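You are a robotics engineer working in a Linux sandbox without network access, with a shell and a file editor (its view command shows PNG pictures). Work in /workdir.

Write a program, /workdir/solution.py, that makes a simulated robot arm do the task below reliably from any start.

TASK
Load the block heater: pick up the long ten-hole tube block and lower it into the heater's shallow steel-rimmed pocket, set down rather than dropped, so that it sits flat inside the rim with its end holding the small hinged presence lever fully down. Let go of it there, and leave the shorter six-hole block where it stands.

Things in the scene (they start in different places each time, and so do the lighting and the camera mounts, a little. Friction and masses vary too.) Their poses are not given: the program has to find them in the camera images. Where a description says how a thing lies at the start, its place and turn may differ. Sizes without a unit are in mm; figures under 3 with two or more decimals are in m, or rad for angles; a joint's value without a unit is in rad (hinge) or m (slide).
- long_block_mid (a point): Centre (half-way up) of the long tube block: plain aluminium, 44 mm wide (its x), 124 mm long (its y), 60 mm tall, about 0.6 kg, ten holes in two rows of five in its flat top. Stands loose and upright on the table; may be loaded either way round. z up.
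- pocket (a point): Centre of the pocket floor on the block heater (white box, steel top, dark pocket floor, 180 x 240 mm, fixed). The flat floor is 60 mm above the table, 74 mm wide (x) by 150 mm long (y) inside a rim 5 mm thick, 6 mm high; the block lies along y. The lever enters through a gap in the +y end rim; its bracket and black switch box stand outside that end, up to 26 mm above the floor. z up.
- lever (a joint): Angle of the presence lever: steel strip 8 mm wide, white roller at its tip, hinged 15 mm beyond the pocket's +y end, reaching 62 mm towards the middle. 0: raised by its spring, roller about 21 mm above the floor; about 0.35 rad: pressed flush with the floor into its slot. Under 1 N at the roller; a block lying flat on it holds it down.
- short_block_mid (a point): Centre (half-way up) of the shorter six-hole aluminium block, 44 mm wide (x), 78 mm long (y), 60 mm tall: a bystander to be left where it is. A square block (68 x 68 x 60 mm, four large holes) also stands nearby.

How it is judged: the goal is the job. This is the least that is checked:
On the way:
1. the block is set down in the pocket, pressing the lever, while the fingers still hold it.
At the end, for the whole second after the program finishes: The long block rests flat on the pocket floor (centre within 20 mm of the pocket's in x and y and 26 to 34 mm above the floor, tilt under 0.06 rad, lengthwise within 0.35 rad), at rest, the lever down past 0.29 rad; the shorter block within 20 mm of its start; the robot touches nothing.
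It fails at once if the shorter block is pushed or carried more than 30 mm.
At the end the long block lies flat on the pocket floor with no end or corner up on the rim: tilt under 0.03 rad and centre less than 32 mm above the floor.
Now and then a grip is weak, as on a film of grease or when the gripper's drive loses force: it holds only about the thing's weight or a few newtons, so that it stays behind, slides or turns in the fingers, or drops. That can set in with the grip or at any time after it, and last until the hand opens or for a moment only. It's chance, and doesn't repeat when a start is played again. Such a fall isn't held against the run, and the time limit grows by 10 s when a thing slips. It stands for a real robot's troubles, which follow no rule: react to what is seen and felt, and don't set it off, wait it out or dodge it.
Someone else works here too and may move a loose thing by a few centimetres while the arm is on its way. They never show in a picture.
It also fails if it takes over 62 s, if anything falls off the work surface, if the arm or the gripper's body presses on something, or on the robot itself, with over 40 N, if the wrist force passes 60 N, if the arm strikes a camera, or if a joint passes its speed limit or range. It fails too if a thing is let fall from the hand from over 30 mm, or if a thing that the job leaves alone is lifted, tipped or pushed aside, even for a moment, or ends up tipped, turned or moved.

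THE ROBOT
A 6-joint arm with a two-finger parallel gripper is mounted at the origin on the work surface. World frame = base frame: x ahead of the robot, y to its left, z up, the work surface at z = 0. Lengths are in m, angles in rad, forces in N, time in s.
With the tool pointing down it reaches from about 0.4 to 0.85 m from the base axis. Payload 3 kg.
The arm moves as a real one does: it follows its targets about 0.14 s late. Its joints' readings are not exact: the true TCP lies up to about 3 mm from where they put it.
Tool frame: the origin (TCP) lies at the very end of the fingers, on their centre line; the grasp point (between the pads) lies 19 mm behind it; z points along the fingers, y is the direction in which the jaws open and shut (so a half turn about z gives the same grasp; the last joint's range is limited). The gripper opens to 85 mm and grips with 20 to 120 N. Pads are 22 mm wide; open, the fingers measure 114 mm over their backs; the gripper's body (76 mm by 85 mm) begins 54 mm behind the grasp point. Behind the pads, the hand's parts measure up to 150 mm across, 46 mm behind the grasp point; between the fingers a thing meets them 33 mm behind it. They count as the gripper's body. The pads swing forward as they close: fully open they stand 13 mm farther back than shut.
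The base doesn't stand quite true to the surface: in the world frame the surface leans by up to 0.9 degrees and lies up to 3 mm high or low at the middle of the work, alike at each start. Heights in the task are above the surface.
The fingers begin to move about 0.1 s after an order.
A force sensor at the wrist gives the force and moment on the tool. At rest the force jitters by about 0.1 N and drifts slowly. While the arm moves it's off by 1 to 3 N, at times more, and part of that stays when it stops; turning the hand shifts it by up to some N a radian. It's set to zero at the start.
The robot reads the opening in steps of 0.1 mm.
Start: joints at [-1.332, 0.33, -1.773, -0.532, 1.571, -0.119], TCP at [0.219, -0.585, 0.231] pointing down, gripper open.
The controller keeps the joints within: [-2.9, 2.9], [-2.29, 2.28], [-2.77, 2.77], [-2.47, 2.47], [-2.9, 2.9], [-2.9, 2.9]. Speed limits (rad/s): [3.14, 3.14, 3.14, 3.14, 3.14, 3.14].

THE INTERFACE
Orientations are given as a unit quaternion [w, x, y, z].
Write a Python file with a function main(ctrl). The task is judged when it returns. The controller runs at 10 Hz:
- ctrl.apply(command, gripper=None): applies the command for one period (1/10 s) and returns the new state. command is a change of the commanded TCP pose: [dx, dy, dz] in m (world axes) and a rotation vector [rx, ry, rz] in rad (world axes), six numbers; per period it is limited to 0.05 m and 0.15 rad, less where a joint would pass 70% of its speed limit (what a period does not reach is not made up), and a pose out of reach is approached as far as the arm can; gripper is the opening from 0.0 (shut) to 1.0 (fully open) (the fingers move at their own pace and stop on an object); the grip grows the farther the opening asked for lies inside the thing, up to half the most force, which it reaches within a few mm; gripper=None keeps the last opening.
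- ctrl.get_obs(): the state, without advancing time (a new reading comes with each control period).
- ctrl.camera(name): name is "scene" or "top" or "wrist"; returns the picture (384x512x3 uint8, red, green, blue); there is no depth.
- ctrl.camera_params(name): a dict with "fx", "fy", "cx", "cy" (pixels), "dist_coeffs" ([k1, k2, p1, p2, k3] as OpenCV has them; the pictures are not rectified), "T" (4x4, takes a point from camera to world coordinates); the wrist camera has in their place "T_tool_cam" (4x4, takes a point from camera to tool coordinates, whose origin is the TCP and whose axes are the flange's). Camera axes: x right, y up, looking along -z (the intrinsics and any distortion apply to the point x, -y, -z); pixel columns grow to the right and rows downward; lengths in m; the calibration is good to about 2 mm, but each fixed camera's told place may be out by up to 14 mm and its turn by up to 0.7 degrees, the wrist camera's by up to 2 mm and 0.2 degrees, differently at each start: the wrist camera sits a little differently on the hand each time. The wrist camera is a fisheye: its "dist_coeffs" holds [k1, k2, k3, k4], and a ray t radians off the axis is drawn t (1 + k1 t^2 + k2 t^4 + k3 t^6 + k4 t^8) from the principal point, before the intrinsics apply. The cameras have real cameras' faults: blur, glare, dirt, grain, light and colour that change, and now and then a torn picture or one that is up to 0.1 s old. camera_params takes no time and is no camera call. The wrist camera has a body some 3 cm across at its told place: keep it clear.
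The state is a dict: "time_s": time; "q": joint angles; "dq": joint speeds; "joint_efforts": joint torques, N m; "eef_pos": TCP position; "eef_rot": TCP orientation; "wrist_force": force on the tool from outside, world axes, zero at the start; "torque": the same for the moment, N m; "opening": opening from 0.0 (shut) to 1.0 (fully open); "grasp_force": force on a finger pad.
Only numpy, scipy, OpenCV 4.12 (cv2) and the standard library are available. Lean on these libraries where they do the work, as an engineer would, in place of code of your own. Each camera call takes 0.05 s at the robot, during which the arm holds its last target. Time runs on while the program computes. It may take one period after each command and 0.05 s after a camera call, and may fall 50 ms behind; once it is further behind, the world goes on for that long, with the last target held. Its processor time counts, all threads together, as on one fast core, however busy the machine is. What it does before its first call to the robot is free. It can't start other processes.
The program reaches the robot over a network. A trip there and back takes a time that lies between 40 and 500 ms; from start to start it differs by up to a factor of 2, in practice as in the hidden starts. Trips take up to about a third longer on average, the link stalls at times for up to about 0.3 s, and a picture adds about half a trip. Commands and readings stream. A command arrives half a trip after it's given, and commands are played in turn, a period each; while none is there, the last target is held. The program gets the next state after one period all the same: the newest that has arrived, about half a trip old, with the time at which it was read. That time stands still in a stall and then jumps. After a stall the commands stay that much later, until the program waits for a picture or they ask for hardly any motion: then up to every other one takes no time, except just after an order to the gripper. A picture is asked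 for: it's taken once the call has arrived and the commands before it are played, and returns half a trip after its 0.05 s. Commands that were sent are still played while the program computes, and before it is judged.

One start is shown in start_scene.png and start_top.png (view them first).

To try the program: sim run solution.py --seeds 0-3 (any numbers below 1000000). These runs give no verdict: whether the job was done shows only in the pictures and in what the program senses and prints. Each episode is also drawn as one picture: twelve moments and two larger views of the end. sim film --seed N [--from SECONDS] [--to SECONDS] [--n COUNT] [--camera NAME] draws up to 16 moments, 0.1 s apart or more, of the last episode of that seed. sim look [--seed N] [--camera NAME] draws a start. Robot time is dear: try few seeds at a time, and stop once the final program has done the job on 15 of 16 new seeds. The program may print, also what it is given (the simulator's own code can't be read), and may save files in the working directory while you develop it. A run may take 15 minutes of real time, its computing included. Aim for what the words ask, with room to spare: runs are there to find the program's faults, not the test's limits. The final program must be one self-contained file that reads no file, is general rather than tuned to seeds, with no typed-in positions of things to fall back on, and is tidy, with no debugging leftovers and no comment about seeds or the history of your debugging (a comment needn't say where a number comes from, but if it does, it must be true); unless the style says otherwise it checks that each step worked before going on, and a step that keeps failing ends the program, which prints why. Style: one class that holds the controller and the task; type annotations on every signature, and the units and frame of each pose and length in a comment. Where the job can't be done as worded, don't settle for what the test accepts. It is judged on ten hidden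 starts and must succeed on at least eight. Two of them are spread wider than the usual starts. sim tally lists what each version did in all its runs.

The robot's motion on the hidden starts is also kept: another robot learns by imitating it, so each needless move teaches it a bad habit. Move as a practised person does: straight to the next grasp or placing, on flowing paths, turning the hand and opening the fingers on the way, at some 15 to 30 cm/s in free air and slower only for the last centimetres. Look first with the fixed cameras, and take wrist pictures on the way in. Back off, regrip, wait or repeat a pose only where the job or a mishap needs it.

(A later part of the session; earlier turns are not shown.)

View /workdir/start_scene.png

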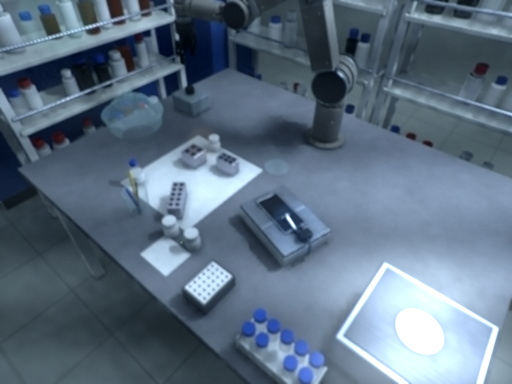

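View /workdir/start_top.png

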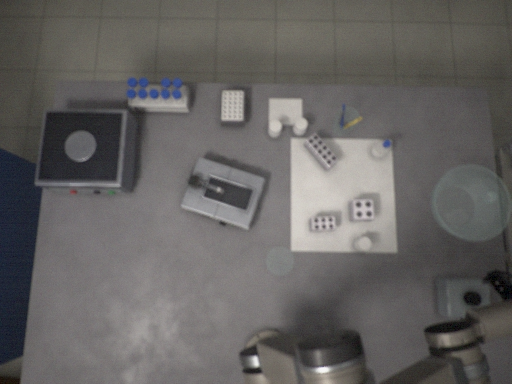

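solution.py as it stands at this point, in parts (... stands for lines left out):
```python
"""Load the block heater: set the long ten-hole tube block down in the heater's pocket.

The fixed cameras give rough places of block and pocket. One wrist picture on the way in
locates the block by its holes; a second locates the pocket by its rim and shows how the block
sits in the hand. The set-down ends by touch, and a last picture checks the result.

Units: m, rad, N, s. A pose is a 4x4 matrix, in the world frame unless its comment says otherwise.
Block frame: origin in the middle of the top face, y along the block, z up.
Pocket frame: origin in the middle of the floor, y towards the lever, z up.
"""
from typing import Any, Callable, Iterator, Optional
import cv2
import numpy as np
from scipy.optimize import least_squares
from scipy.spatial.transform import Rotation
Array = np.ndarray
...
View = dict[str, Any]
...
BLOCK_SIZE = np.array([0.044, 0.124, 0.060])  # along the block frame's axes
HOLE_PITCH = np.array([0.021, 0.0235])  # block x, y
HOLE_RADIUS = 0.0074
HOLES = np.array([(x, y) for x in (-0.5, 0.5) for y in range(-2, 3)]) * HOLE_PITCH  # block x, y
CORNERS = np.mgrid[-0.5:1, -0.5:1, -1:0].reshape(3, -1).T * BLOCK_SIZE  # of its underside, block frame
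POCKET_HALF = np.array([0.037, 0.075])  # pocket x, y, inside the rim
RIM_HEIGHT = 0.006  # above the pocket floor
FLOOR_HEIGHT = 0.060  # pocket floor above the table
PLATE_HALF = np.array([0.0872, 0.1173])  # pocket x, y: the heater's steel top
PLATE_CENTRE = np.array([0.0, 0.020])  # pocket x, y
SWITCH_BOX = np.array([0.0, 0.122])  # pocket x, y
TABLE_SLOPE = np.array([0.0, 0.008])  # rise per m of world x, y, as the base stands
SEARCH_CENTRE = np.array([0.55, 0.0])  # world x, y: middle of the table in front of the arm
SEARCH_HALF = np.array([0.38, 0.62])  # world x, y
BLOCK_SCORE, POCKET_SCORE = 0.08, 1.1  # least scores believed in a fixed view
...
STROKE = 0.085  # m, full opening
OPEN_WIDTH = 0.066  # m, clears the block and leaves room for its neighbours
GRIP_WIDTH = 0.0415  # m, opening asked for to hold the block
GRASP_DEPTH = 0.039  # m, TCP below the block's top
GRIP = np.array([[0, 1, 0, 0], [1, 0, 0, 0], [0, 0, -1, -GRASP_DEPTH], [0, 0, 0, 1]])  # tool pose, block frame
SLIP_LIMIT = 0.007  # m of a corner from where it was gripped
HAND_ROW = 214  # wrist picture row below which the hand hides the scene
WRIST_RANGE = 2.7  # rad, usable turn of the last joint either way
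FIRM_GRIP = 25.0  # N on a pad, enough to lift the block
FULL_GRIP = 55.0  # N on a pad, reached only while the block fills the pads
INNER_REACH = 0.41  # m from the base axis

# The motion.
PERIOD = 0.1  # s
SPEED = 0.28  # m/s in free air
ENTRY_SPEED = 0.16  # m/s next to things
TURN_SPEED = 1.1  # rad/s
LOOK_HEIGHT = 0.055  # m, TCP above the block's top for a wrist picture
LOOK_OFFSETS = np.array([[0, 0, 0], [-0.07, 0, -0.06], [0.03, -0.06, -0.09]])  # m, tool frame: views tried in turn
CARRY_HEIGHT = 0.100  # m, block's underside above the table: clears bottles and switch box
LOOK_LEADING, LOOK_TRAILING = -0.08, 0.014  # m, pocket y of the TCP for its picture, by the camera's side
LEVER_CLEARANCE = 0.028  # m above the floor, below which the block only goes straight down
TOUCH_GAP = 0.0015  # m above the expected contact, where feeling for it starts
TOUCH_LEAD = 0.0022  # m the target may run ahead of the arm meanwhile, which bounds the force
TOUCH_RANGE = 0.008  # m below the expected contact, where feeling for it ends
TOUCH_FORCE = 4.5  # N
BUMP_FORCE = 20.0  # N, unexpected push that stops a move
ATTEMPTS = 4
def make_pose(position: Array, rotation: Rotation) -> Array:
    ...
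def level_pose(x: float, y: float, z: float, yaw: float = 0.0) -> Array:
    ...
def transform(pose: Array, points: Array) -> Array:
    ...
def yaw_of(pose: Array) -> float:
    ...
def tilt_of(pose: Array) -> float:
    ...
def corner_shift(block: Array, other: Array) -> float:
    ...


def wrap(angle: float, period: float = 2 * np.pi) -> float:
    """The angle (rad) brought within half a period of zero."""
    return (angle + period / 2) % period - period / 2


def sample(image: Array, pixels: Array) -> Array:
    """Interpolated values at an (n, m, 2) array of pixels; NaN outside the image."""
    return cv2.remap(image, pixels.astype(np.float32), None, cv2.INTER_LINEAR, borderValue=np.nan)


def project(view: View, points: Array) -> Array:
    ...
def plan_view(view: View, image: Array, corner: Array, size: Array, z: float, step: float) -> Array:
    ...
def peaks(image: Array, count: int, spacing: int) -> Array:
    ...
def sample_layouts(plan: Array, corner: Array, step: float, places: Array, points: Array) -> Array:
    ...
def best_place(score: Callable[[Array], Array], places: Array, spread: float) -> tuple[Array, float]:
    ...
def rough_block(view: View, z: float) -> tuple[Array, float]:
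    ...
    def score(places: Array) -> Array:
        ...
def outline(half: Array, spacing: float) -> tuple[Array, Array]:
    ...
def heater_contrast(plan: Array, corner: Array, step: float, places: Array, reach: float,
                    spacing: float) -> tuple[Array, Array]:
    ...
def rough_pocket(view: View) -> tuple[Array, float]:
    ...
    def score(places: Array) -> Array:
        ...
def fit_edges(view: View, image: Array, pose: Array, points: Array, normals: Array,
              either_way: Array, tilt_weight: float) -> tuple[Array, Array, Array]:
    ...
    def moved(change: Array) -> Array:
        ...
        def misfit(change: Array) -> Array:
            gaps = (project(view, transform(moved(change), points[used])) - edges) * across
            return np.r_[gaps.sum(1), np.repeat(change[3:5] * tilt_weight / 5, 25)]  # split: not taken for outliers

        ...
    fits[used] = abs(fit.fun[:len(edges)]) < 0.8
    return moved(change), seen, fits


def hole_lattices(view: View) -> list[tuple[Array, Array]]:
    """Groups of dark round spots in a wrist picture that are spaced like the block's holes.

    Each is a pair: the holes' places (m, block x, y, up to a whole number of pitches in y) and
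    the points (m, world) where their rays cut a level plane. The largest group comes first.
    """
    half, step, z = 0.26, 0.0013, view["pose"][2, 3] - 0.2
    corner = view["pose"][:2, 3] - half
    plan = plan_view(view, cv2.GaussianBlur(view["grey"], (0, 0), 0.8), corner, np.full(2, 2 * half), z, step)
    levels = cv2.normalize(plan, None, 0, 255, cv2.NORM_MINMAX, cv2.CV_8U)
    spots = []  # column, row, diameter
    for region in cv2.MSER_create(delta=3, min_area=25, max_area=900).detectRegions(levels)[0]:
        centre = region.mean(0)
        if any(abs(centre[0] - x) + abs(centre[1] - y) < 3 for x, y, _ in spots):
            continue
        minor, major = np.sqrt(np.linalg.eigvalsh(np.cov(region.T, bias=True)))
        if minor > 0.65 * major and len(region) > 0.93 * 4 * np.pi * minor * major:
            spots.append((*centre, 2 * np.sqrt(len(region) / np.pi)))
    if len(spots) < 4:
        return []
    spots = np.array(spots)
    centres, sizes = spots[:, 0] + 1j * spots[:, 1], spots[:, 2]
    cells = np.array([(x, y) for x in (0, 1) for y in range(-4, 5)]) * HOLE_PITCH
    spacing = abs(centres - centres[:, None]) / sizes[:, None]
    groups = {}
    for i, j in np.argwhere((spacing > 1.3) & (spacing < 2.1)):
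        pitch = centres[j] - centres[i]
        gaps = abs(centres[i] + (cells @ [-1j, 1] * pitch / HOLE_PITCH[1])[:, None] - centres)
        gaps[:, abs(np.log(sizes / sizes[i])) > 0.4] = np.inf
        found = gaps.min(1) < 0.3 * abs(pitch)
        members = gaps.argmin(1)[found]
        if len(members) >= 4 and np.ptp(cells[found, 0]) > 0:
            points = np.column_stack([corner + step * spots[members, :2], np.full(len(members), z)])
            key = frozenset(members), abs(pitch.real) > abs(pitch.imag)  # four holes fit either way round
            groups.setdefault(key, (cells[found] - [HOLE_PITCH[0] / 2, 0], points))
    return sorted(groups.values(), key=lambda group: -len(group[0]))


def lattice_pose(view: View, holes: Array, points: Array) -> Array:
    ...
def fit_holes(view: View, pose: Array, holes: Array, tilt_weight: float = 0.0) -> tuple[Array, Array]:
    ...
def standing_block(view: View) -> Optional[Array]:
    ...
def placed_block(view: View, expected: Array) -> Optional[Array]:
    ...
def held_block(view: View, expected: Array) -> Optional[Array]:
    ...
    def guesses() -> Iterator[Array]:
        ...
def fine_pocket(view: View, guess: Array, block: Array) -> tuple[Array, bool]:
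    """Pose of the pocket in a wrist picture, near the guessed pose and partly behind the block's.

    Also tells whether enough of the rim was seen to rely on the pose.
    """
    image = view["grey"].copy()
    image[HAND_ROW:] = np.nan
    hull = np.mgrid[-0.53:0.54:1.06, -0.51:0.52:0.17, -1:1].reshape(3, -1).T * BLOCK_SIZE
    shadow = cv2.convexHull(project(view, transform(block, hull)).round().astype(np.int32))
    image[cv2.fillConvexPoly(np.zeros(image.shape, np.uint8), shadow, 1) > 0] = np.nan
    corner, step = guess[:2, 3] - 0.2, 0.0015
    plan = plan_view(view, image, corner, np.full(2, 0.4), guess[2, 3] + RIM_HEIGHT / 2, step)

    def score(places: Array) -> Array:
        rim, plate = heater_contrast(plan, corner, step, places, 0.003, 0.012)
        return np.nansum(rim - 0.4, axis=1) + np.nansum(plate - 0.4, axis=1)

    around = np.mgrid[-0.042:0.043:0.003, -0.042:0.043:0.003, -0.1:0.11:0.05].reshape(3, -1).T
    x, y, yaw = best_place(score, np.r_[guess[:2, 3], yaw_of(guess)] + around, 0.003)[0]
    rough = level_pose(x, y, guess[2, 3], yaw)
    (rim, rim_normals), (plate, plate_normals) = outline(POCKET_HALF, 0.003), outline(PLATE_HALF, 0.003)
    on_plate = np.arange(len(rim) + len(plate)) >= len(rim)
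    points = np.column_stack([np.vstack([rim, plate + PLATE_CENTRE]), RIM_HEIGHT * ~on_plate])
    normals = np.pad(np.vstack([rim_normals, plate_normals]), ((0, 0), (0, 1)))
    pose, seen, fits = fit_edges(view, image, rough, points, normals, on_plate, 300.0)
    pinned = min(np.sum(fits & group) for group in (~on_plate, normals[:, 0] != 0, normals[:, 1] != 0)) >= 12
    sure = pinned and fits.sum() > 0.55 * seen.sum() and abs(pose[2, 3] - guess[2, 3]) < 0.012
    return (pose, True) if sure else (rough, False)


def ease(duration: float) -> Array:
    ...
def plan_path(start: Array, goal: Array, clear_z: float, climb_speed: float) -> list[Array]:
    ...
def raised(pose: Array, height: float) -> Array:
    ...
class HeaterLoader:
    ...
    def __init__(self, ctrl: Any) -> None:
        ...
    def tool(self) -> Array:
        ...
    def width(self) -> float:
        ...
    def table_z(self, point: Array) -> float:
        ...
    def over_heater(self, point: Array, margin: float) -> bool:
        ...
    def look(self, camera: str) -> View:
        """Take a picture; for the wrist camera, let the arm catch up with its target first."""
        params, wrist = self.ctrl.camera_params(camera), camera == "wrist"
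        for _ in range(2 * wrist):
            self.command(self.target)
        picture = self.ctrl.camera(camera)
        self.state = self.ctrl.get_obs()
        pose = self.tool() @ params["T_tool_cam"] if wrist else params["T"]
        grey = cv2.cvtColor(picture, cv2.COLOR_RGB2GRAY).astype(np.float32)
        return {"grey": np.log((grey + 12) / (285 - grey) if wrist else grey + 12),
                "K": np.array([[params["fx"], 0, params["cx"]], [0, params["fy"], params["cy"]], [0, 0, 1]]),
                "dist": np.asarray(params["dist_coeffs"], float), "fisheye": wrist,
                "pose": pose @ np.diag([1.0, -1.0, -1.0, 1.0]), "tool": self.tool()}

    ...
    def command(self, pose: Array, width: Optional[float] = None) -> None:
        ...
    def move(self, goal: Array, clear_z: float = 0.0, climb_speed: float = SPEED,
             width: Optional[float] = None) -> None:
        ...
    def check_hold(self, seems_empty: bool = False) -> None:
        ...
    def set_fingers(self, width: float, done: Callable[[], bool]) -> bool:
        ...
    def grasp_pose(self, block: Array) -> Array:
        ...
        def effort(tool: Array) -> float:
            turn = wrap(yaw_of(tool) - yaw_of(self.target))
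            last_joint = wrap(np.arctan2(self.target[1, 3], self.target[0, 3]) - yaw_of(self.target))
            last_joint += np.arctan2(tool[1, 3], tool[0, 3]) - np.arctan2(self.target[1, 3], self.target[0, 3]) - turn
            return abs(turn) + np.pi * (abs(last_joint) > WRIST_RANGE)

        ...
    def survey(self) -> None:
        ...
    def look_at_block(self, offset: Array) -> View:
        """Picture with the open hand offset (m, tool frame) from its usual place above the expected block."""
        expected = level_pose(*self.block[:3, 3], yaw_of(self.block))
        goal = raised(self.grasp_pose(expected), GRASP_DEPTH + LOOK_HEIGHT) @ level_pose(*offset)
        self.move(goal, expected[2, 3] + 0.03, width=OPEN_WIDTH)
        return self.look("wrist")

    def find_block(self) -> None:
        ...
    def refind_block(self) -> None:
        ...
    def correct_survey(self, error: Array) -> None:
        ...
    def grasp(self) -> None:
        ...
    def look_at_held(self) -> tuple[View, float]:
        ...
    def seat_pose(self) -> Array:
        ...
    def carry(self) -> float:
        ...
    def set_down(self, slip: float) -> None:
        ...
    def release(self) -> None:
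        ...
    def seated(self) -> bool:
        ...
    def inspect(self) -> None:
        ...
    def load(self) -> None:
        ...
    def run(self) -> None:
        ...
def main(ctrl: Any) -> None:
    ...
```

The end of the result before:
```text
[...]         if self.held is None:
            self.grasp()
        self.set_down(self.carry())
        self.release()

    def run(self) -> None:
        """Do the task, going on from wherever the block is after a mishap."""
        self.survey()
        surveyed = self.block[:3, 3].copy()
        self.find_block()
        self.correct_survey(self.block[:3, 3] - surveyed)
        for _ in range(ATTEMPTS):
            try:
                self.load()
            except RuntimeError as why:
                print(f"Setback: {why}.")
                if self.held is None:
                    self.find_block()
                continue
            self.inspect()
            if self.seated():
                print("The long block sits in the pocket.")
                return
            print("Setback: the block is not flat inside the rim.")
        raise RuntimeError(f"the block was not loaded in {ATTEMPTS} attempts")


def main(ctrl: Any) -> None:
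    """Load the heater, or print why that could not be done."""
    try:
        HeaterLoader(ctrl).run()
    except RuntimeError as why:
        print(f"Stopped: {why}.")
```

```bash
cd /workdir; python3 - <<'E'
import pickle,numpy as np,glob
np.set_printoptions(precision=3,suppress=True)
for fn,t in dict(r1799217817=2.6,r1799217819=1.9,r1858578=3.2,r1827143=1.7,r1822097=2.1,r1822171=2.7,r1862457=2.3).items():
    log,pics,ev=pickle.load(open(f'd/{fn}.pkl','rb'));b=[e for e in ev if e[0]=='find_block'][0][2][:3,3]-[0,0,.03]
    T=[l[2]['time_s'] for l in log[:40]];P=np.array([l[2]['eef_pos'] for l in log[:40]]);p=np.array([np.interp(t,T,P[:,i]) for i in range(3)])
    w=[q for q in pics if q[0]=='wrist'][0][3]
    print(fn,t,'dist',np.linalg.norm(p-b).round(3),'xy',np.linalg.norm((p-b)[:2]).round(3),'pic',round(w['time_s'],2),np.linalg.norm(w['eef_pos']-b).round(3))
Q=np.array([l[2]['q'] for f in glob.glob('d/r*.pkl') for l in pickle.load(open(f,'rb'))[0]]);print(Q.min(0),Q.max(0))
E
```

```text
r1799217817 2.6 dist 0.178 xy 0.134 pic 3.51 0.092
r1799217819 1.9 dist 0.282 xy 0.235 pic 3.19 0.099
r1858578 3.2 dist 0.168 xy 0.127 pic 3.9 0.096
r1827143 1.7 dist 0.239 xy 0.183 pic 2.95 0.102
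r1822097 2.1 dist 0.15 xy 0.081 pic 2.92 0.1
r1822171 2.7 dist 0.207 xy 0.167 pic 3.66 0.098
r1862457 2.3 dist 0.158 xy 0.102 pic 3.2 0.096
[-1.332  0.076 -2.648 -1.789  1.567 -1.382] [ 0.52   0.927 -1.558 -0.467  1.625  2.228]
```

```bash
cd /workdir; python3 - <<'E'
s=open('solution.py').read()
def rep(a,b):
    global s
    assert s.count(a)==1,(s.count(a),a); s=s.replace(a,b)
def between(a,b,new):
    global s
    i=s.index(a); j=s.index(b,i); s=s[:i]+new+s[j:]
between("def wrap(","def sample(",'''def wrap(angle: float) -> float:
    """The angle (rad) brought within half a turn of zero."""
    return (angle + np.pi) % (2 * np.pi) - np.pi


def bearing_of(pose: Array) -> float:
    """Direction (rad) in which the pose lies from the base axis."""
    return float(np.arctan2(pose[1, 3], pose[0, 3]))


''')
between("            last_joint = wrap(","            return abs(turn)","""            swing = bearing_of(tool) - bearing_of(self.target)
            last_joint = wrap(bearing_of(self.target) - yaw_of(self.target)) + swing - turn
""")
rep("""        for _ in range(2 * wrist):
            self.command(self.target)
""","""        for _ in range(SETTLE_PERIODS if wrist else 0):
            self.command(self.target)
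""")
rep("SPEED = 0.28 ","SETTLE_PERIODS = 2  # the arm's lag behind its target\nSPEED = 0.28 ")
rep("INNER_REACH = 0.41  # m from the base axis","INNER_REACH, OUTER_REACH = 0.41, 0.83  # m from the base axis")
rep("""        self.move(goal, expected[2, 3] + 0.03""","""        radius = np.linalg.norm(goal[:2, 3])
        goal[:2, 3] *= np.clip(radius, INNER_REACH, OUTER_REACH) / radius
        self.move(goal, expected[2, 3] + 0.03""")
rep("reached only while the block fills the pads","as with an undisturbed grip")
rep("(m, block x, y, up to","(m, block x, y, up to")
rep("""            return np.r_[gaps.sum(1), np.repeat(change[3:5] * tilt_weight / 5, 25)]  # split: not taken for outliers""","""            # The tilt term is split into small parts so that the robust loss does not discount it.
            return np.r_[gaps.sum(1), np.repeat(change[3:5] * tilt_weight / 5, 25)]""")
rep("""    hull = np.mgrid[-0.53:0.54:1.06, -0.51:0.52:0.17, -1:1].reshape(3, -1).T * BLOCK_SIZE
""","""    hull = np.mgrid[-0.53:0.54:1.06, -0.51:0.52:0.17, -1:1].reshape(3, -1).T * BLOCK_SIZE  # m, block frame
""")
rep("locates the pocket by its rim and shows how the block\nsits in the hand.","locates the pocket by its edges and shows how the block\nsits in the hand.")
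open('solution.py','w').write(s)
E
sed -n 285,432p solution.py; awk 'length>120{print FNR}' solution.py; sim run solution.py --seeds 101-104
```

```text
            continue
        minor, major = np.sqrt(np.linalg.eigvalsh(np.cov(region.T, bias=True)))
        if minor > 0.65 * major and len(region) > 0.93 * 4 * np.pi * minor * major:
            spots.append((*centre, 2 * np.sqrt(len(region) / np.pi)))
    if len(spots) < 4:
        return []
    spots = np.array(spots)
    centres, sizes = spots[:, 0] + 1j * spots[:, 1], spots[:, 2]
    cells = np.array([(x, y) for x in (0, 1) for y in range(-4, 5)]) * HOLE_PITCH
    spacing = abs(centres - centres[:, None]) / sizes[:, None]
    groups = {}
    for i, j in np.argwhere((spacing > 1.3) & (spacing < 2.1)):
        pitch = centres[j] - centres[i]
        gaps = abs(centres[i] + (cells @ [-1j, 1] * pitch / HOLE_PITCH[1])[:, None] - centres)
        gaps[:, abs(np.log(sizes / sizes[i])) > 0.4] = np.inf
        found = gaps.min(1) < 0.3 * abs(pitch)
        members = gaps.argmin(1)[found]
        if len(members) >= 4 and np.ptp(cells[found, 0]) > 0:
            points = np.column_stack([corner + step * spots[members, :2], np.full(len(members), z)])
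            key = frozenset(members), abs(pitch.real) > abs(pitch.imag)  # four holes fit either way round
            groups.setdefault(key, (cells[found] - [HOLE_PITCH[0] / 2, 0], points))
    return sorted(groups.values(), key=lambda group: -len(group[0]))


def lattice_pose(view: View, holes: Array, points: Array) -> Array:
    """Pose of the block whose holes (m, block x, y) lie on the rays through the world points (m)."""
    scale, origin = np.polyfit(holes @ [1, 1j], points[:, :2] @ [1, 1j], 1)
    camera = view["pose"][:3, 3]
    position = camera + (np.array([origin.real, origin.imag, points[0, 2]]) - camera) / abs(scale)
    to_camera = np.linalg.inv(view["pose"])
    guess = to_camera @ level_pose(*position, np.angle(scale))
    rays = transform(to_camera, points)
    turn, shift = cv2.solvePnPRefineLM(np.pad(holes, ((0, 0), (0, 1))), rays[:, :2] / rays[:, 2:], np.eye(3), None,
                                       cv2.Rodrigues(guess[:3, :3])[0], guess[:3, 3:].copy())
    return view["pose"] @ make_pose(shift.ravel(), Rotation.from_rotvec(turn.ravel()))


def fit_holes(view: View, pose: Array, holes: Array, tilt_weight: float = 0.0) -> tuple[Array, Array]:
    """Refine the block's pose by the outlines of the holes (m, block x, y); also returns those that fit."""
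    angles = np.arange(12) * np.pi / 6
    normals = np.tile(np.column_stack([np.cos(angles), np.sin(angles), 0 * angles]), (len(holes), 1))
    points = np.repeat(np.pad(holes, ((0, 0), (0, 1))), len(angles), axis=0) + HOLE_RADIUS * normals
    pose, _, fits = fit_edges(view, view["grey"], pose, points, normals, np.zeros(len(points), bool), tilt_weight)
    return pose, holes[fits.reshape(len(holes), -1).mean(1) > 0.7]


def standing_block(view: View) -> Optional[Array]:
    """Pose of the long block in a wrist picture that shows holes at both its ends, or None."""
    for holes, points in hole_lattices(view)[:4]:
        first, last = (round(end / HOLE_PITCH[1]) for end in (holes[:, 1].min(), holes[:, 1].max()))
        for middle in range(last - 2, first + 3):  # a group may lack holes at either end
            guess = lattice_pose(view, holes - [0, middle * HOLE_PITCH[1]], points)
            pose, fitting = fit_holes(view, guess, HOLES)
            if len(fitting) >= 7 and np.ptp(fitting[:, 1]) > 3.5 * HOLE_PITCH[1]:
                return pose
    return None


def placed_block(view: View, expected: Array) -> Optional[Array]:
    """Pose of the block if a wrist picture shows some of its holes next to the expected pose, or None."""
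    pose = fit_holes(view, expected, HOLES, 30.0)[0]
    pose, fitting = fit_holes(view, pose, HOLES, 30.0)
    return pose if len(fitting) >= 4 and np.linalg.norm(pose[:3, 3] - expected[:3, 3]) < 0.007 else None


def held_block(view: View, expected: Array) -> Optional[Array]:
    """Pose of the block between the fingers, or None. Both poses: tool frame, block y along tool x."""
    to_tool = np.linalg.inv(view["tool"])
    visible = HOLES[HOLES[:, 1] >= 0]

    def guesses() -> Iterator[Array]:
        pose = fit_holes(view, view["tool"] @ expected, visible)[0]
        if corner_shift(to_tool @ pose, expected) < SLIP_LIMIT:
            yield pose
        for holes, points in hole_lattices(view):
            pose = lattice_pose(view, holes, points)
            if np.linalg.norm(transform(to_tool @ pose, np.r_[holes.mean(0), 0])) < 0.075:
                pose = pose @ level_pose(0, 0, 0, np.pi * ((to_tool @ pose)[0, 1] < 0))
                yield pose @ level_pose(0, -HOLE_PITCH[1] * round((to_tool @ pose)[0, 3] / HOLE_PITCH[1]), 0)

    for guess in guesses():
        pose, fitting = fit_holes(view, guess, visible)
        held = to_tool @ pose
        if len(fitting) >= 4 and abs(held[1, 3]) < 0.008 and held[1, 0] > 0.98 and held[2, 3] < 0.005:
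            return held
    return None


def fine_pocket(view: View, guess: Array, block: Array) -> tuple[Array, bool]:
    """Pose of the pocket in a wrist picture, near the guessed pose and partly behind the block's.

    Also tells whether enough of the rim was seen to rely on the pose.
    """
    image = view["grey"].copy()
    image[HAND_ROW:] = np.nan
    hull = np.mgrid[-0.53:0.54:1.06, -0.51:0.52:0.17, -1:1].reshape(3, -1).T * BLOCK_SIZE  # m, block frame
    shadow = cv2.convexHull(project(view, transform(block, hull)).round().astype(np.int32))
    image[cv2.fillConvexPoly(np.zeros(image.shape, np.uint8), shadow, 1) > 0] = np.nan
    corner, step = guess[:2, 3] - 0.2, 0.0015
    plan = plan_view(view, image, corner, np.full(2, 0.4), guess[2, 3] + RIM_HEIGHT / 2, step)

    def score(places: Array) -> Array:
        rim, plate = heater_contrast(plan, corner, step, places, 0.003, 0.012)
        return np.nansum(rim - 0.4, axis=1) + np.nansum(plate - 0.4, axis=1)

    around = np.mgrid[-0.042:0.043:0.003, -0.042:0.043:0.003, -0.1:0.11:0.05].reshape(3, -1).T
    x, y, yaw = best_place(score, np.r_[guess[:2, 3], yaw_of(guess)] + around, 0.003)[0]
    rough = level_pose(x, y, guess[2, 3], yaw)
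    (rim, rim_normals), (plate, plate_normals) = outline(POCKET_HALF, 0.003), outline(PLATE_HALF, 0.003)
    on_plate = np.arange(len(rim) + len(plate)) >= len(rim)
    points = np.column_stack([np.vstack([rim, plate + PLATE_CENTRE]), RIM_HEIGHT * ~on_plate])
    normals = np.pad(np.vstack([rim_normals, plate_normals]), ((0, 0), (0, 1)))
    pose, seen, fits = fit_edges(view, image, rough, points, normals, on_plate, 300.0)
    pinned = min(np.sum(fits & group) for group in (~on_plate, normals[:, 0] != 0, normals[:, 1] != 0)) >= 12
    sure = pinned and fits.sum() > 0.55 * seen.sum() and abs(pose[2, 3] - guess[2, 3]) < 0.012
    return (pose, True) if sure else (rough, False)


def ease(duration: float) -> Array:
    """Progress (0 to 1) after each period of a move that would take duration (s) at full speed."""
    speeds = np.convolve(np.ones(max(1, int(np.ceil(duration / PERIOD)))), np.hanning(7)[1:-1])
    return np.cumsum(speeds) / speeds.sum()


def plan_path(start: Array, goal: Array, clear_z: float, climb_speed: float) -> list[Array]:
    """Tool poses, one per period, that flow from start to goal.

    The hand moves sideways and turns only while the TCP is above world z = clear_z (m);
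    climb_speed (m/s) is for the vertical part.
    """
    shift = goal[:3, 3] - start[:3, 3]
    first = Rotation.from_matrix(start[:3, :3])
    turn = (Rotation.from_matrix(goal[:3, :3]) * first.inv()).as_rotvec()
    across_time = max(np.linalg.norm(shift[:2]) / SPEED, np.linalg.norm(turn) / TURN_SPEED)
    climb_time = abs(shift[2]) / climb_speed
    if min(start[2, 3], goal[2, 3]) >= clear_z:
        across = climb = ease(max(across_time, climb_time, np.linalg.norm(shift) / SPEED))
    else:
        across, climb = ease(across_time), ease(climb_time)
        below = start[2, 3] + climb * shift[2] < clear_z
        if shift[2] > 0:
            across = np.r_[np.zeros(below.sum()), across]
        elif across_time > 0.01:
            climb = np.r_[np.zeros(max(0, np.sum(across < 0.95) - np.sum(~below))), climb]
    count = max(len(across), len(climb))
    across, climb = (np.r_[part, np.ones(count - len(part))] for part in (across, climb))
    positions = start[:3, 3] + np.column_stack([across, across, climb]) * shift
    inner = min(INNER_REACH, np.linalg.norm(start[:2, 3]), np.linalg.norm(goal[:2, 3]))
seed 101: ran (13.43 s, 0.16 s of it while the program computed)
  peaks (forces smoothed over 0.04 s; joint_speed as a share of its limit): {'wrist_N': 11.63, 'joint_speed': 0.34}
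  printed:
    The long block sits in the pocket.
seed 102: ran (17.83 s, 0.06 s of it while the program computed)
  peaks (forces smoothed over 0.04 s; joint_speed as a share of its limit): {'wrist_N': 8.99, 'joint_speed': 0.37}; upsets: ['long_block was moved 26 mm at 2.1 s']
  printed:
    Setback: the block slipped out of the fingers.
    The long block sits in the pocket.
seed 103: ran (12.92 s, 0.15 s of it while the program computed)
  peaks (forces smoothed over 0.04 s; joint_speed as a share of its limit): {'wrist_N': 12.8, 'joint_speed': 0.48}; upsets: ['long_block was moved 18 mm at 2.5 s']
  printed:
    The long block sits in the pocket.
seed 104: ran (16.62 s, 0.18 s of it while the program computed)
  peaks (forces smoothed over 0.04 s; joint_speed as a share of its limit): {'wrist_N': 24.49, 'joint_speed': 0.23}
  printed:
    Setback: the block slipped out of the fingers.
    The long block sits in the pocket.
seed 101 drawn, picture: /workdir/pics/film_24_101.png
seed 102 drawn, picture: /workdir/pics/film_24_102.png
seed 103 drawn, picture: /workdir/pics/film_24_103.png
seed 104 drawn, picture: /workdir/pics/film_24_104.png
4 run
```

```bash
cd /workdir; sim film --seed 104 --n 2 --camera top; sim film --seed 104 --from 4.4 --to 7.4 --n 16 --camera scene; python3 -c "
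import cv2,glob
for f in glob.glob('pics/part*104*')+['pics/film_24_104.png']: print(f,cv2.imread(f).shape)"
```

View /workdir/pics/film_24_104.png

```text
picture: /workdir/pics/part_1_104.png
picture: /workdir/pics/part_2_104.png
pics/part_1_104.png (450, 1200, 3)
pics/part_2_104.png (900, 1200, 3)
pics/film_24_104.png (1125, 1200, 3)
```

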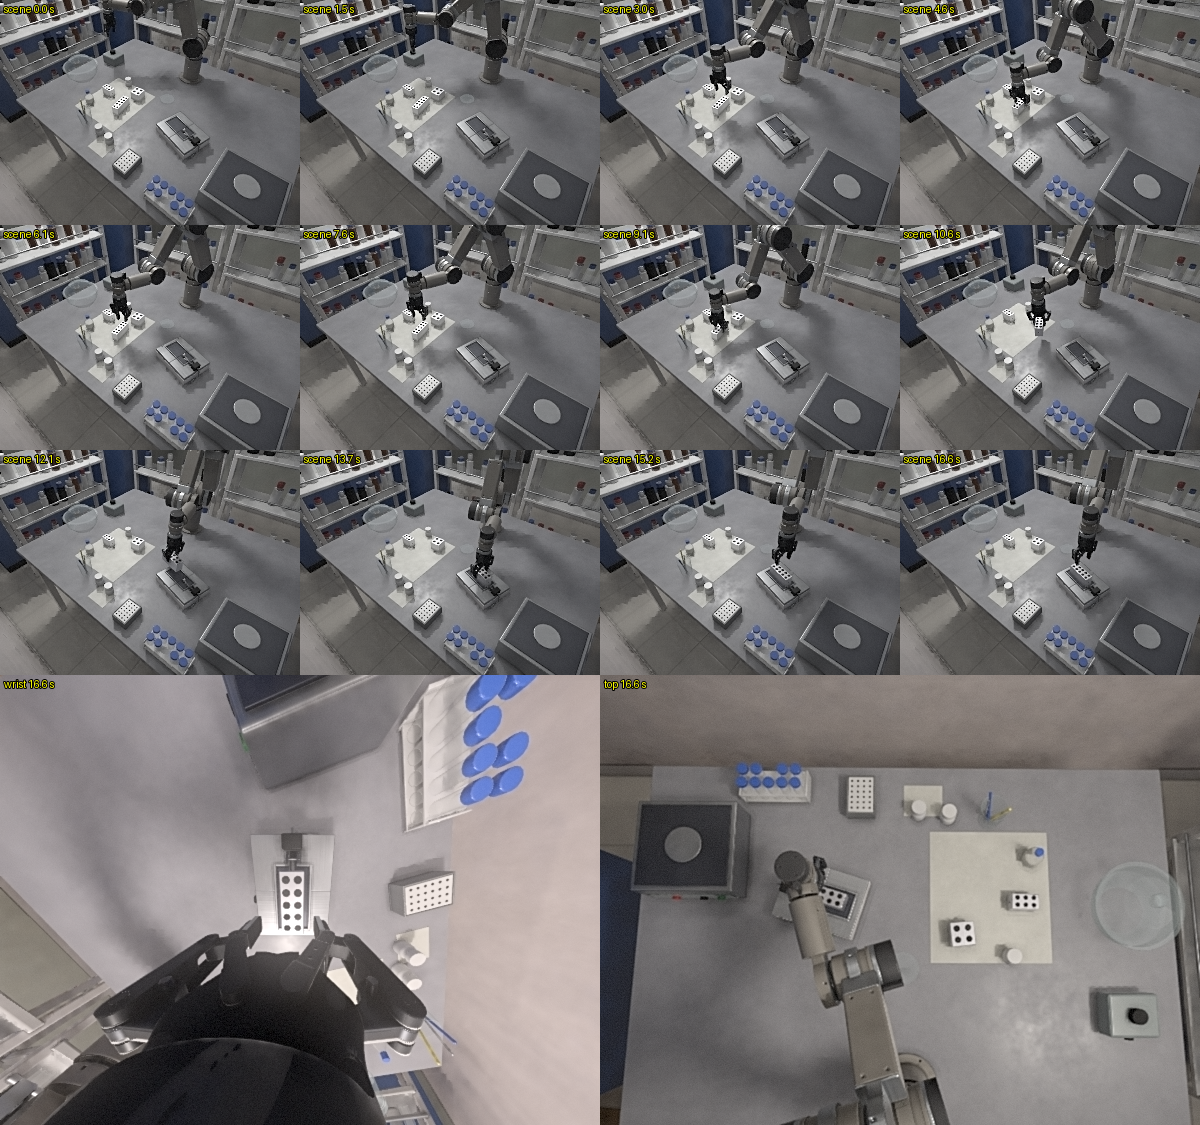

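```bash
cd /workdir; cat > chk.py <<'E'
import sys,subprocess,cv2,glob,numpy as np,os
rows=[]
for s in sys.argv[1:]:
    f=subprocess.run(f'sim film --seed {s} --n 2 --camera top',shell=True,capture_output=True,text=True).stdout.split()[-1]
    I=cv2.imread(f);a,b=I[:,:600],I[:,600:];d=cv2.convertScaleAbs(cv2.absdiff(a,b),alpha=4)
    F=cv2.imread(max(glob.glob(f'pics/film_*_{s}.png'),key=os.path.getmtime))
    w=cv2.resize(F[675+130:675+290,220:370],(225,240),interpolation=cv2.INTER_CUBIC)
    r=np.hstack([w]+[x[80:320,280:500] for x in (a,b,d)]);cv2.putText(r,s,(3,16),0,.6,(0,0,255),2);rows.append(r)
cv2.imwrite('m.png',np.vstack([np.hstack(rows[i:i+2]) for i in range(0,len(rows),2)]))
E
sim run solution.py --seeds 105-108 | grep -v drawn; python3 chk.py $(seq 101 108)
```

View /workdir/m.png

```text
seed 105: ran (14.06 s, 0.05 s of it while the program computed)
  peaks (forces smoothed over 0.04 s; joint_speed as a share of its limit): {'wrist_N': 20.03, 'joint_speed': 0.28}; upsets: ['long_block was moved 29 mm at 1.7 s']
  printed:
    The long block sits in the pocket.
seed 106: ran (15.5 s, 0.15 s of it while the program computed)
  peaks (forces smoothed over 0.04 s; joint_speed as a share of its limit): {'wrist_N': 16.43, 'joint_speed': 0.45}
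  printed:
    The long block sits in the pocket.
seed 107: ran (12.76 s, 0.09 s of it while the program computed)
  peaks (forces smoothed over 0.04 s; joint_speed as a share of its limit): {'wrist_N': 13.35, 'joint_speed': 0.44}
  printed:
    The long block sits in the pocket.
seed 108: ran (13.22 s, 0.12 s of it while the program computed)
  peaks (forces smoothed over 0.04 s; joint_speed as a share of its limit): {'wrist_N': 11.23, 'joint_speed': 0.38}; upsets: ['long_block was moved 27 mm at 1.9 s']
  printed:
    The long block sits in the pocket.
4 run
```

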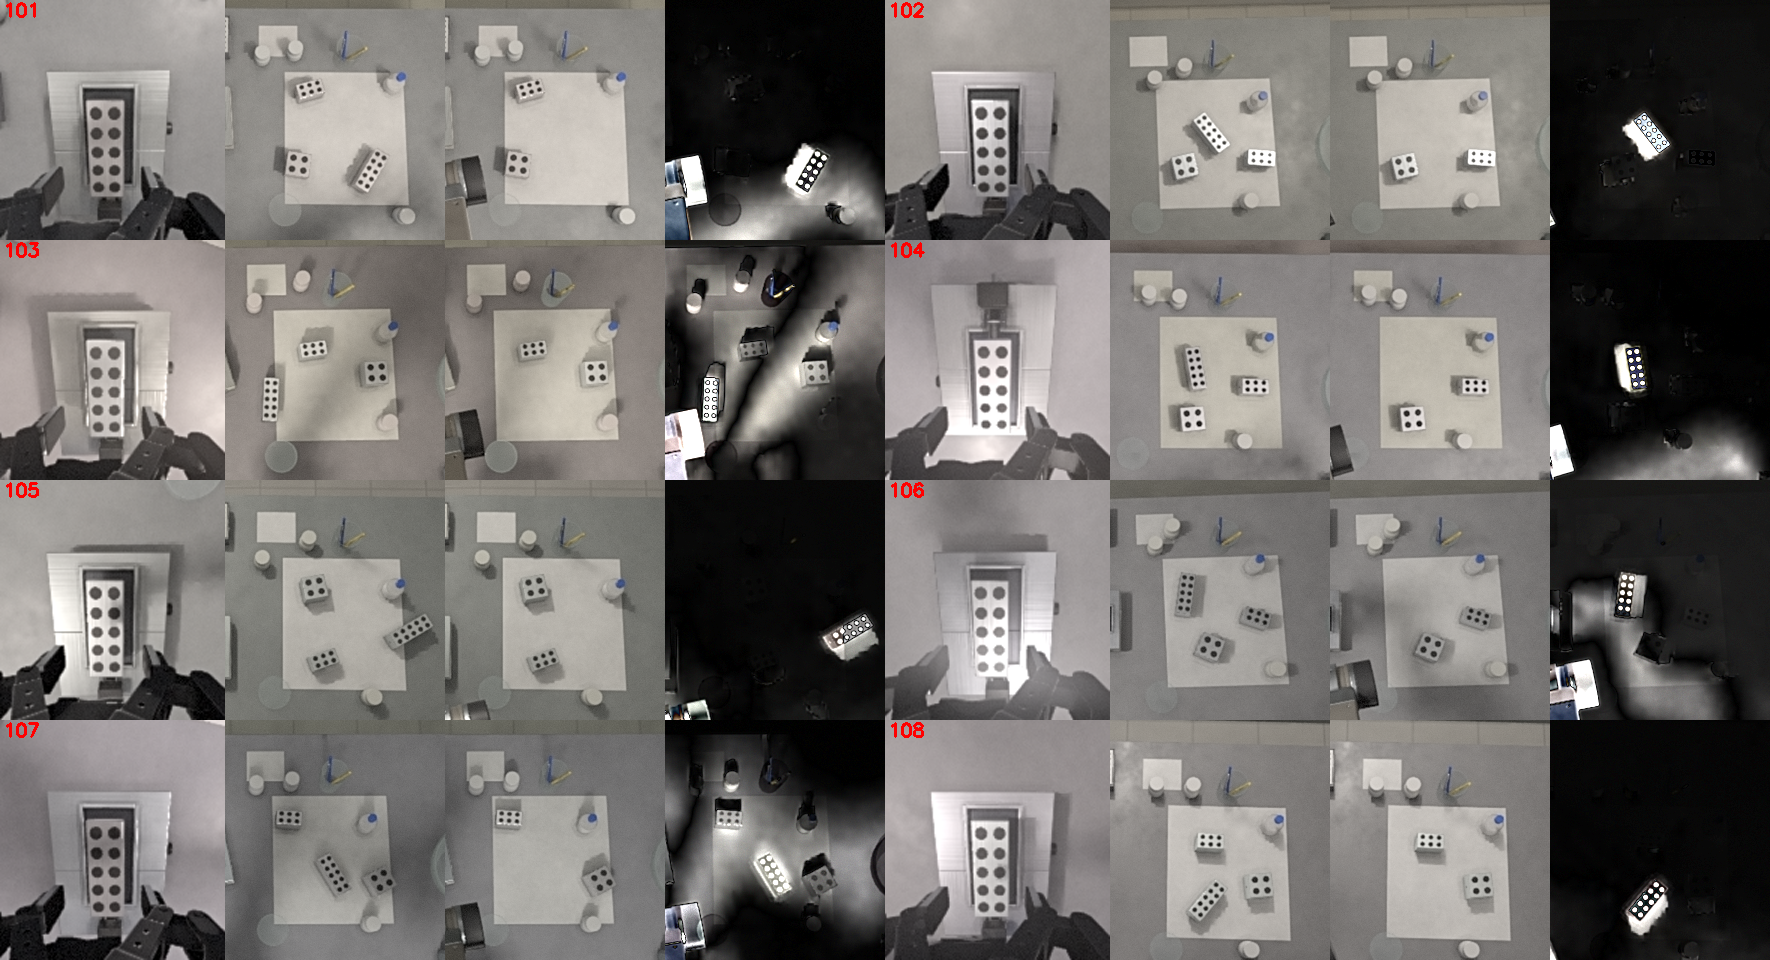

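```bash
cd /workdir; sim run solution.py --seeds 109-112 | grep -v drawn; sim run solution.py --seeds 113-116 | grep -v drawn; python3 chk.py $(seq 109 116)
```

View /workdir/m.png

```text
seed 109: ran (12.74 s, 0.17 s of it while the program computed)
  peaks (forces smoothed over 0.04 s; joint_speed as a share of its limit): {'wrist_N': 17.24, 'joint_speed': 0.4}
  printed:
    The long block sits in the pocket.
seed 110: ran (13.01 s, 0.13 s of it while the program computed)
  peaks (forces smoothed over 0.04 s; joint_speed as a share of its limit): {'wrist_N': 11.43, 'joint_speed': 0.24}
  printed:
    The long block sits in the pocket.
seed 111: ran (13.93 s, 0.19 s of it while the program computed)
  peaks (forces smoothed over 0.04 s; joint_speed as a share of its limit): {'wrist_N': 14.79, 'joint_speed': 0.43}
  printed:
    The long block sits in the pocket.
seed 112: ran (13.22 s, 0.16 s of it while the program computed)
  peaks (forces smoothed over 0.04 s; joint_speed as a share of its limit): {'wrist_N': 14.73, 'joint_speed': 0.23}
  printed:
    The long block sits in the pocket.
4 run
seed 113: ran (17.76 s)
  peaks (forces smoothed over 0.04 s; joint_speed as a share of its limit): {'wrist_N': 13.46, 'joint_speed': 0.39}
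  printed:
    Setback: the block slipped out of the fingers.
    The long block sits in the pocket.
seed 114: ran (14.54 s)
  peaks (forces smoothed over 0.04 s; joint_speed as a share of its limit): {'wrist_N': 18.3, 'joint_speed': 0.24}
  printed:
    The long block sits in the pocket.
seed 115: ran (13.4 s, 0.09 s of it while the program computed)
  peaks (forces smoothed over 0.04 s; joint_speed as a share of its limit): {'wrist_N': 16.73, 'joint_speed': 0.29}
  printed:
    The long block sits in the pocket.
seed 116: ran (13.27 s, 0.09 s of it while the program computed)
  peaks (forces smoothed over 0.04 s; joint_speed as a share of its limit): {'wrist_N': 16.28, 'joint_speed': 0.35}
  printed:
    The long block sits in the pocket.
4 run
```

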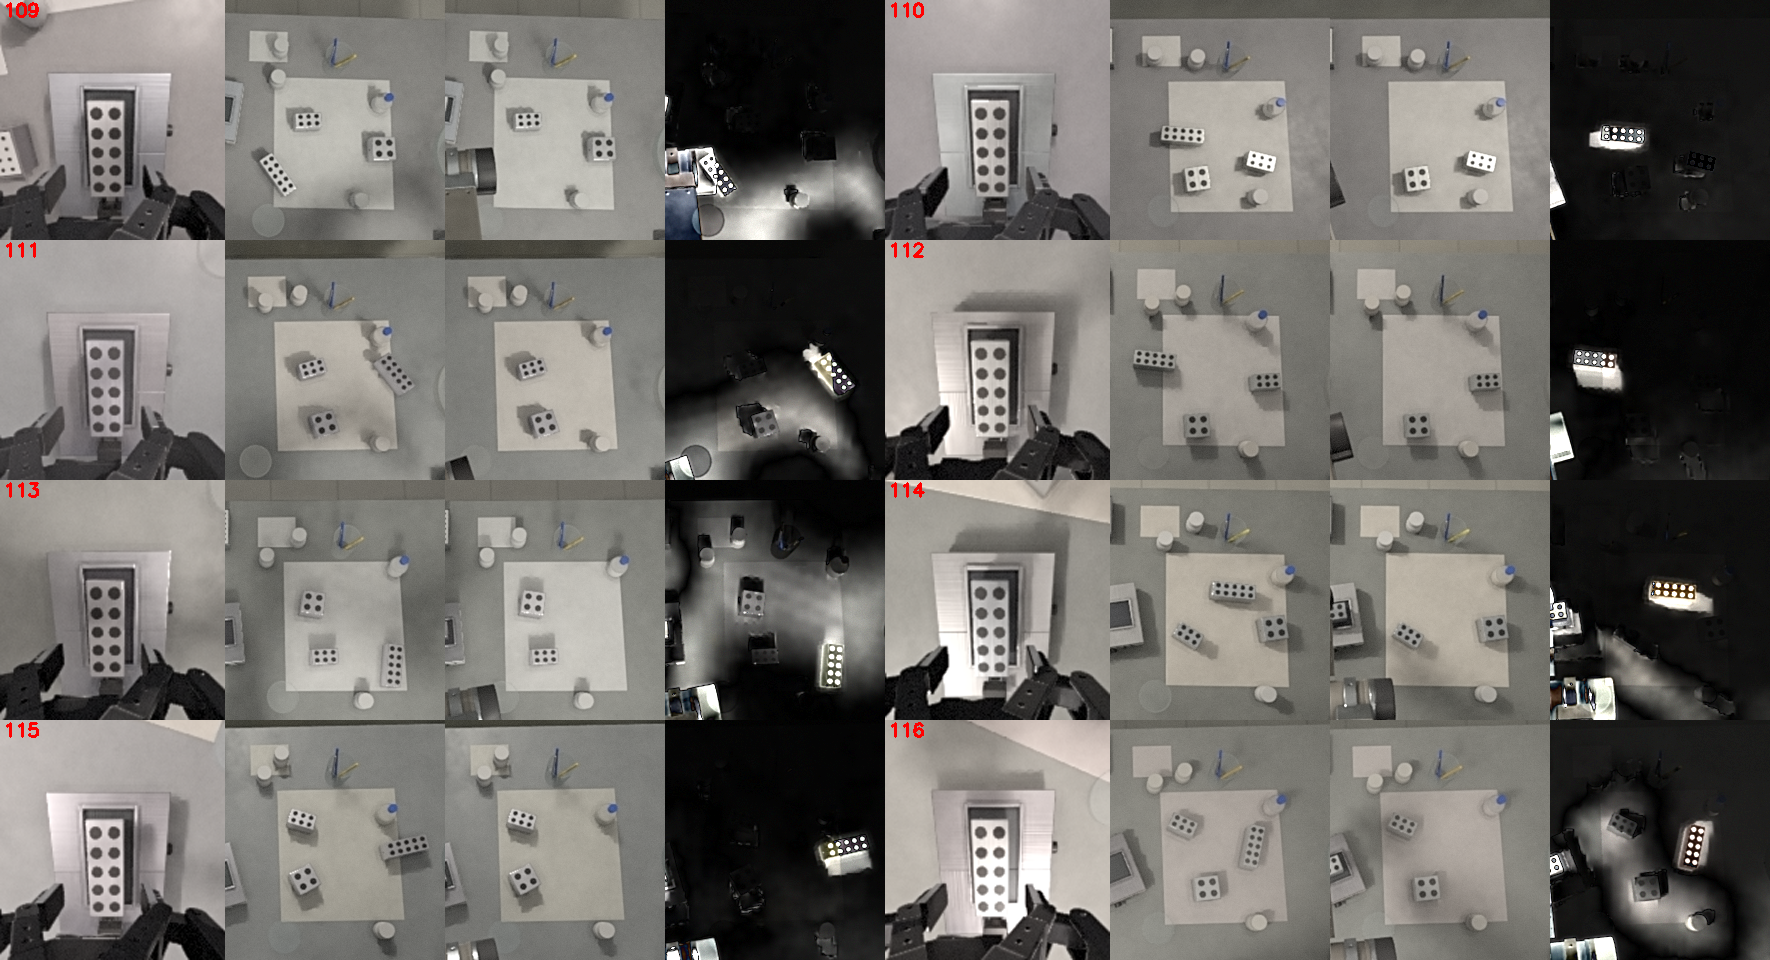

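```bash
cd /workdir; sim tally; grep -n -i -E "seed|pickle|open\(|dbg" solution.py; mkdir -p scratch; mv dev*.py ex1.py probe.py hook.py t[0-9v].py geo.py coarse.py meas.py mont.py show.py chk.py m.png d looks scratch/; ls
```

```text
version 1, probe.py: 2 runs, on seeds 1-2; peak wrist force 0 N, highest fall 0 mm, largest shift of a thing to be left alone 0 mm
version 2, ex1.py: 1 runs, on seeds 1; peak wrist force 30 N, highest fall 0 mm, largest shift of a thing to be left alone 0 mm
version 3, dev.py: 3 runs, on seeds 2-4; peak wrist force 11 N, highest fall 0 mm, largest shift of a thing to be left alone 0 mm
version 4, dev.py: 4 runs, on seeds 5-8; peak wrist force 14 N, highest fall 0 mm, largest shift of a thing to be left alone 0 mm
version 5, dev.py: 6 runs, on seeds 5,14,24,32,49,54; peak wrist force 15 N, highest fall 0 mm, largest shift of a thing to be left alone 0 mm
version 6, devA.py: 1 runs, on seeds 6; peak wrist force 10 N, highest fall 66 mm, largest shift of a thing to be left alone 0 mm
version 7, devB.py: 1 runs, on seeds 7; peak wrist force 23 N, highest fall 19 mm, largest shift of a thing to be left alone 0 mm
version 8, devC.py: 1 runs, on seeds 8; peak wrist force 15 N, highest fall 21 mm, largest shift of a thing to be left alone 0 mm
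version 9, devD.py: 1 runs, on seeds 9; peak wrist force 18 N, highest fall 25 mm, largest shift of a thing to be left alone 0 mm
version 10, solution.py as it stands: 16 runs, on seeds 101-116; peak wrist force 24 N, highest fall 25 mm, largest shift of a thing to be left alone 0 mm
pics
scratch
solution.py
start_scene.png
start_top.png
```

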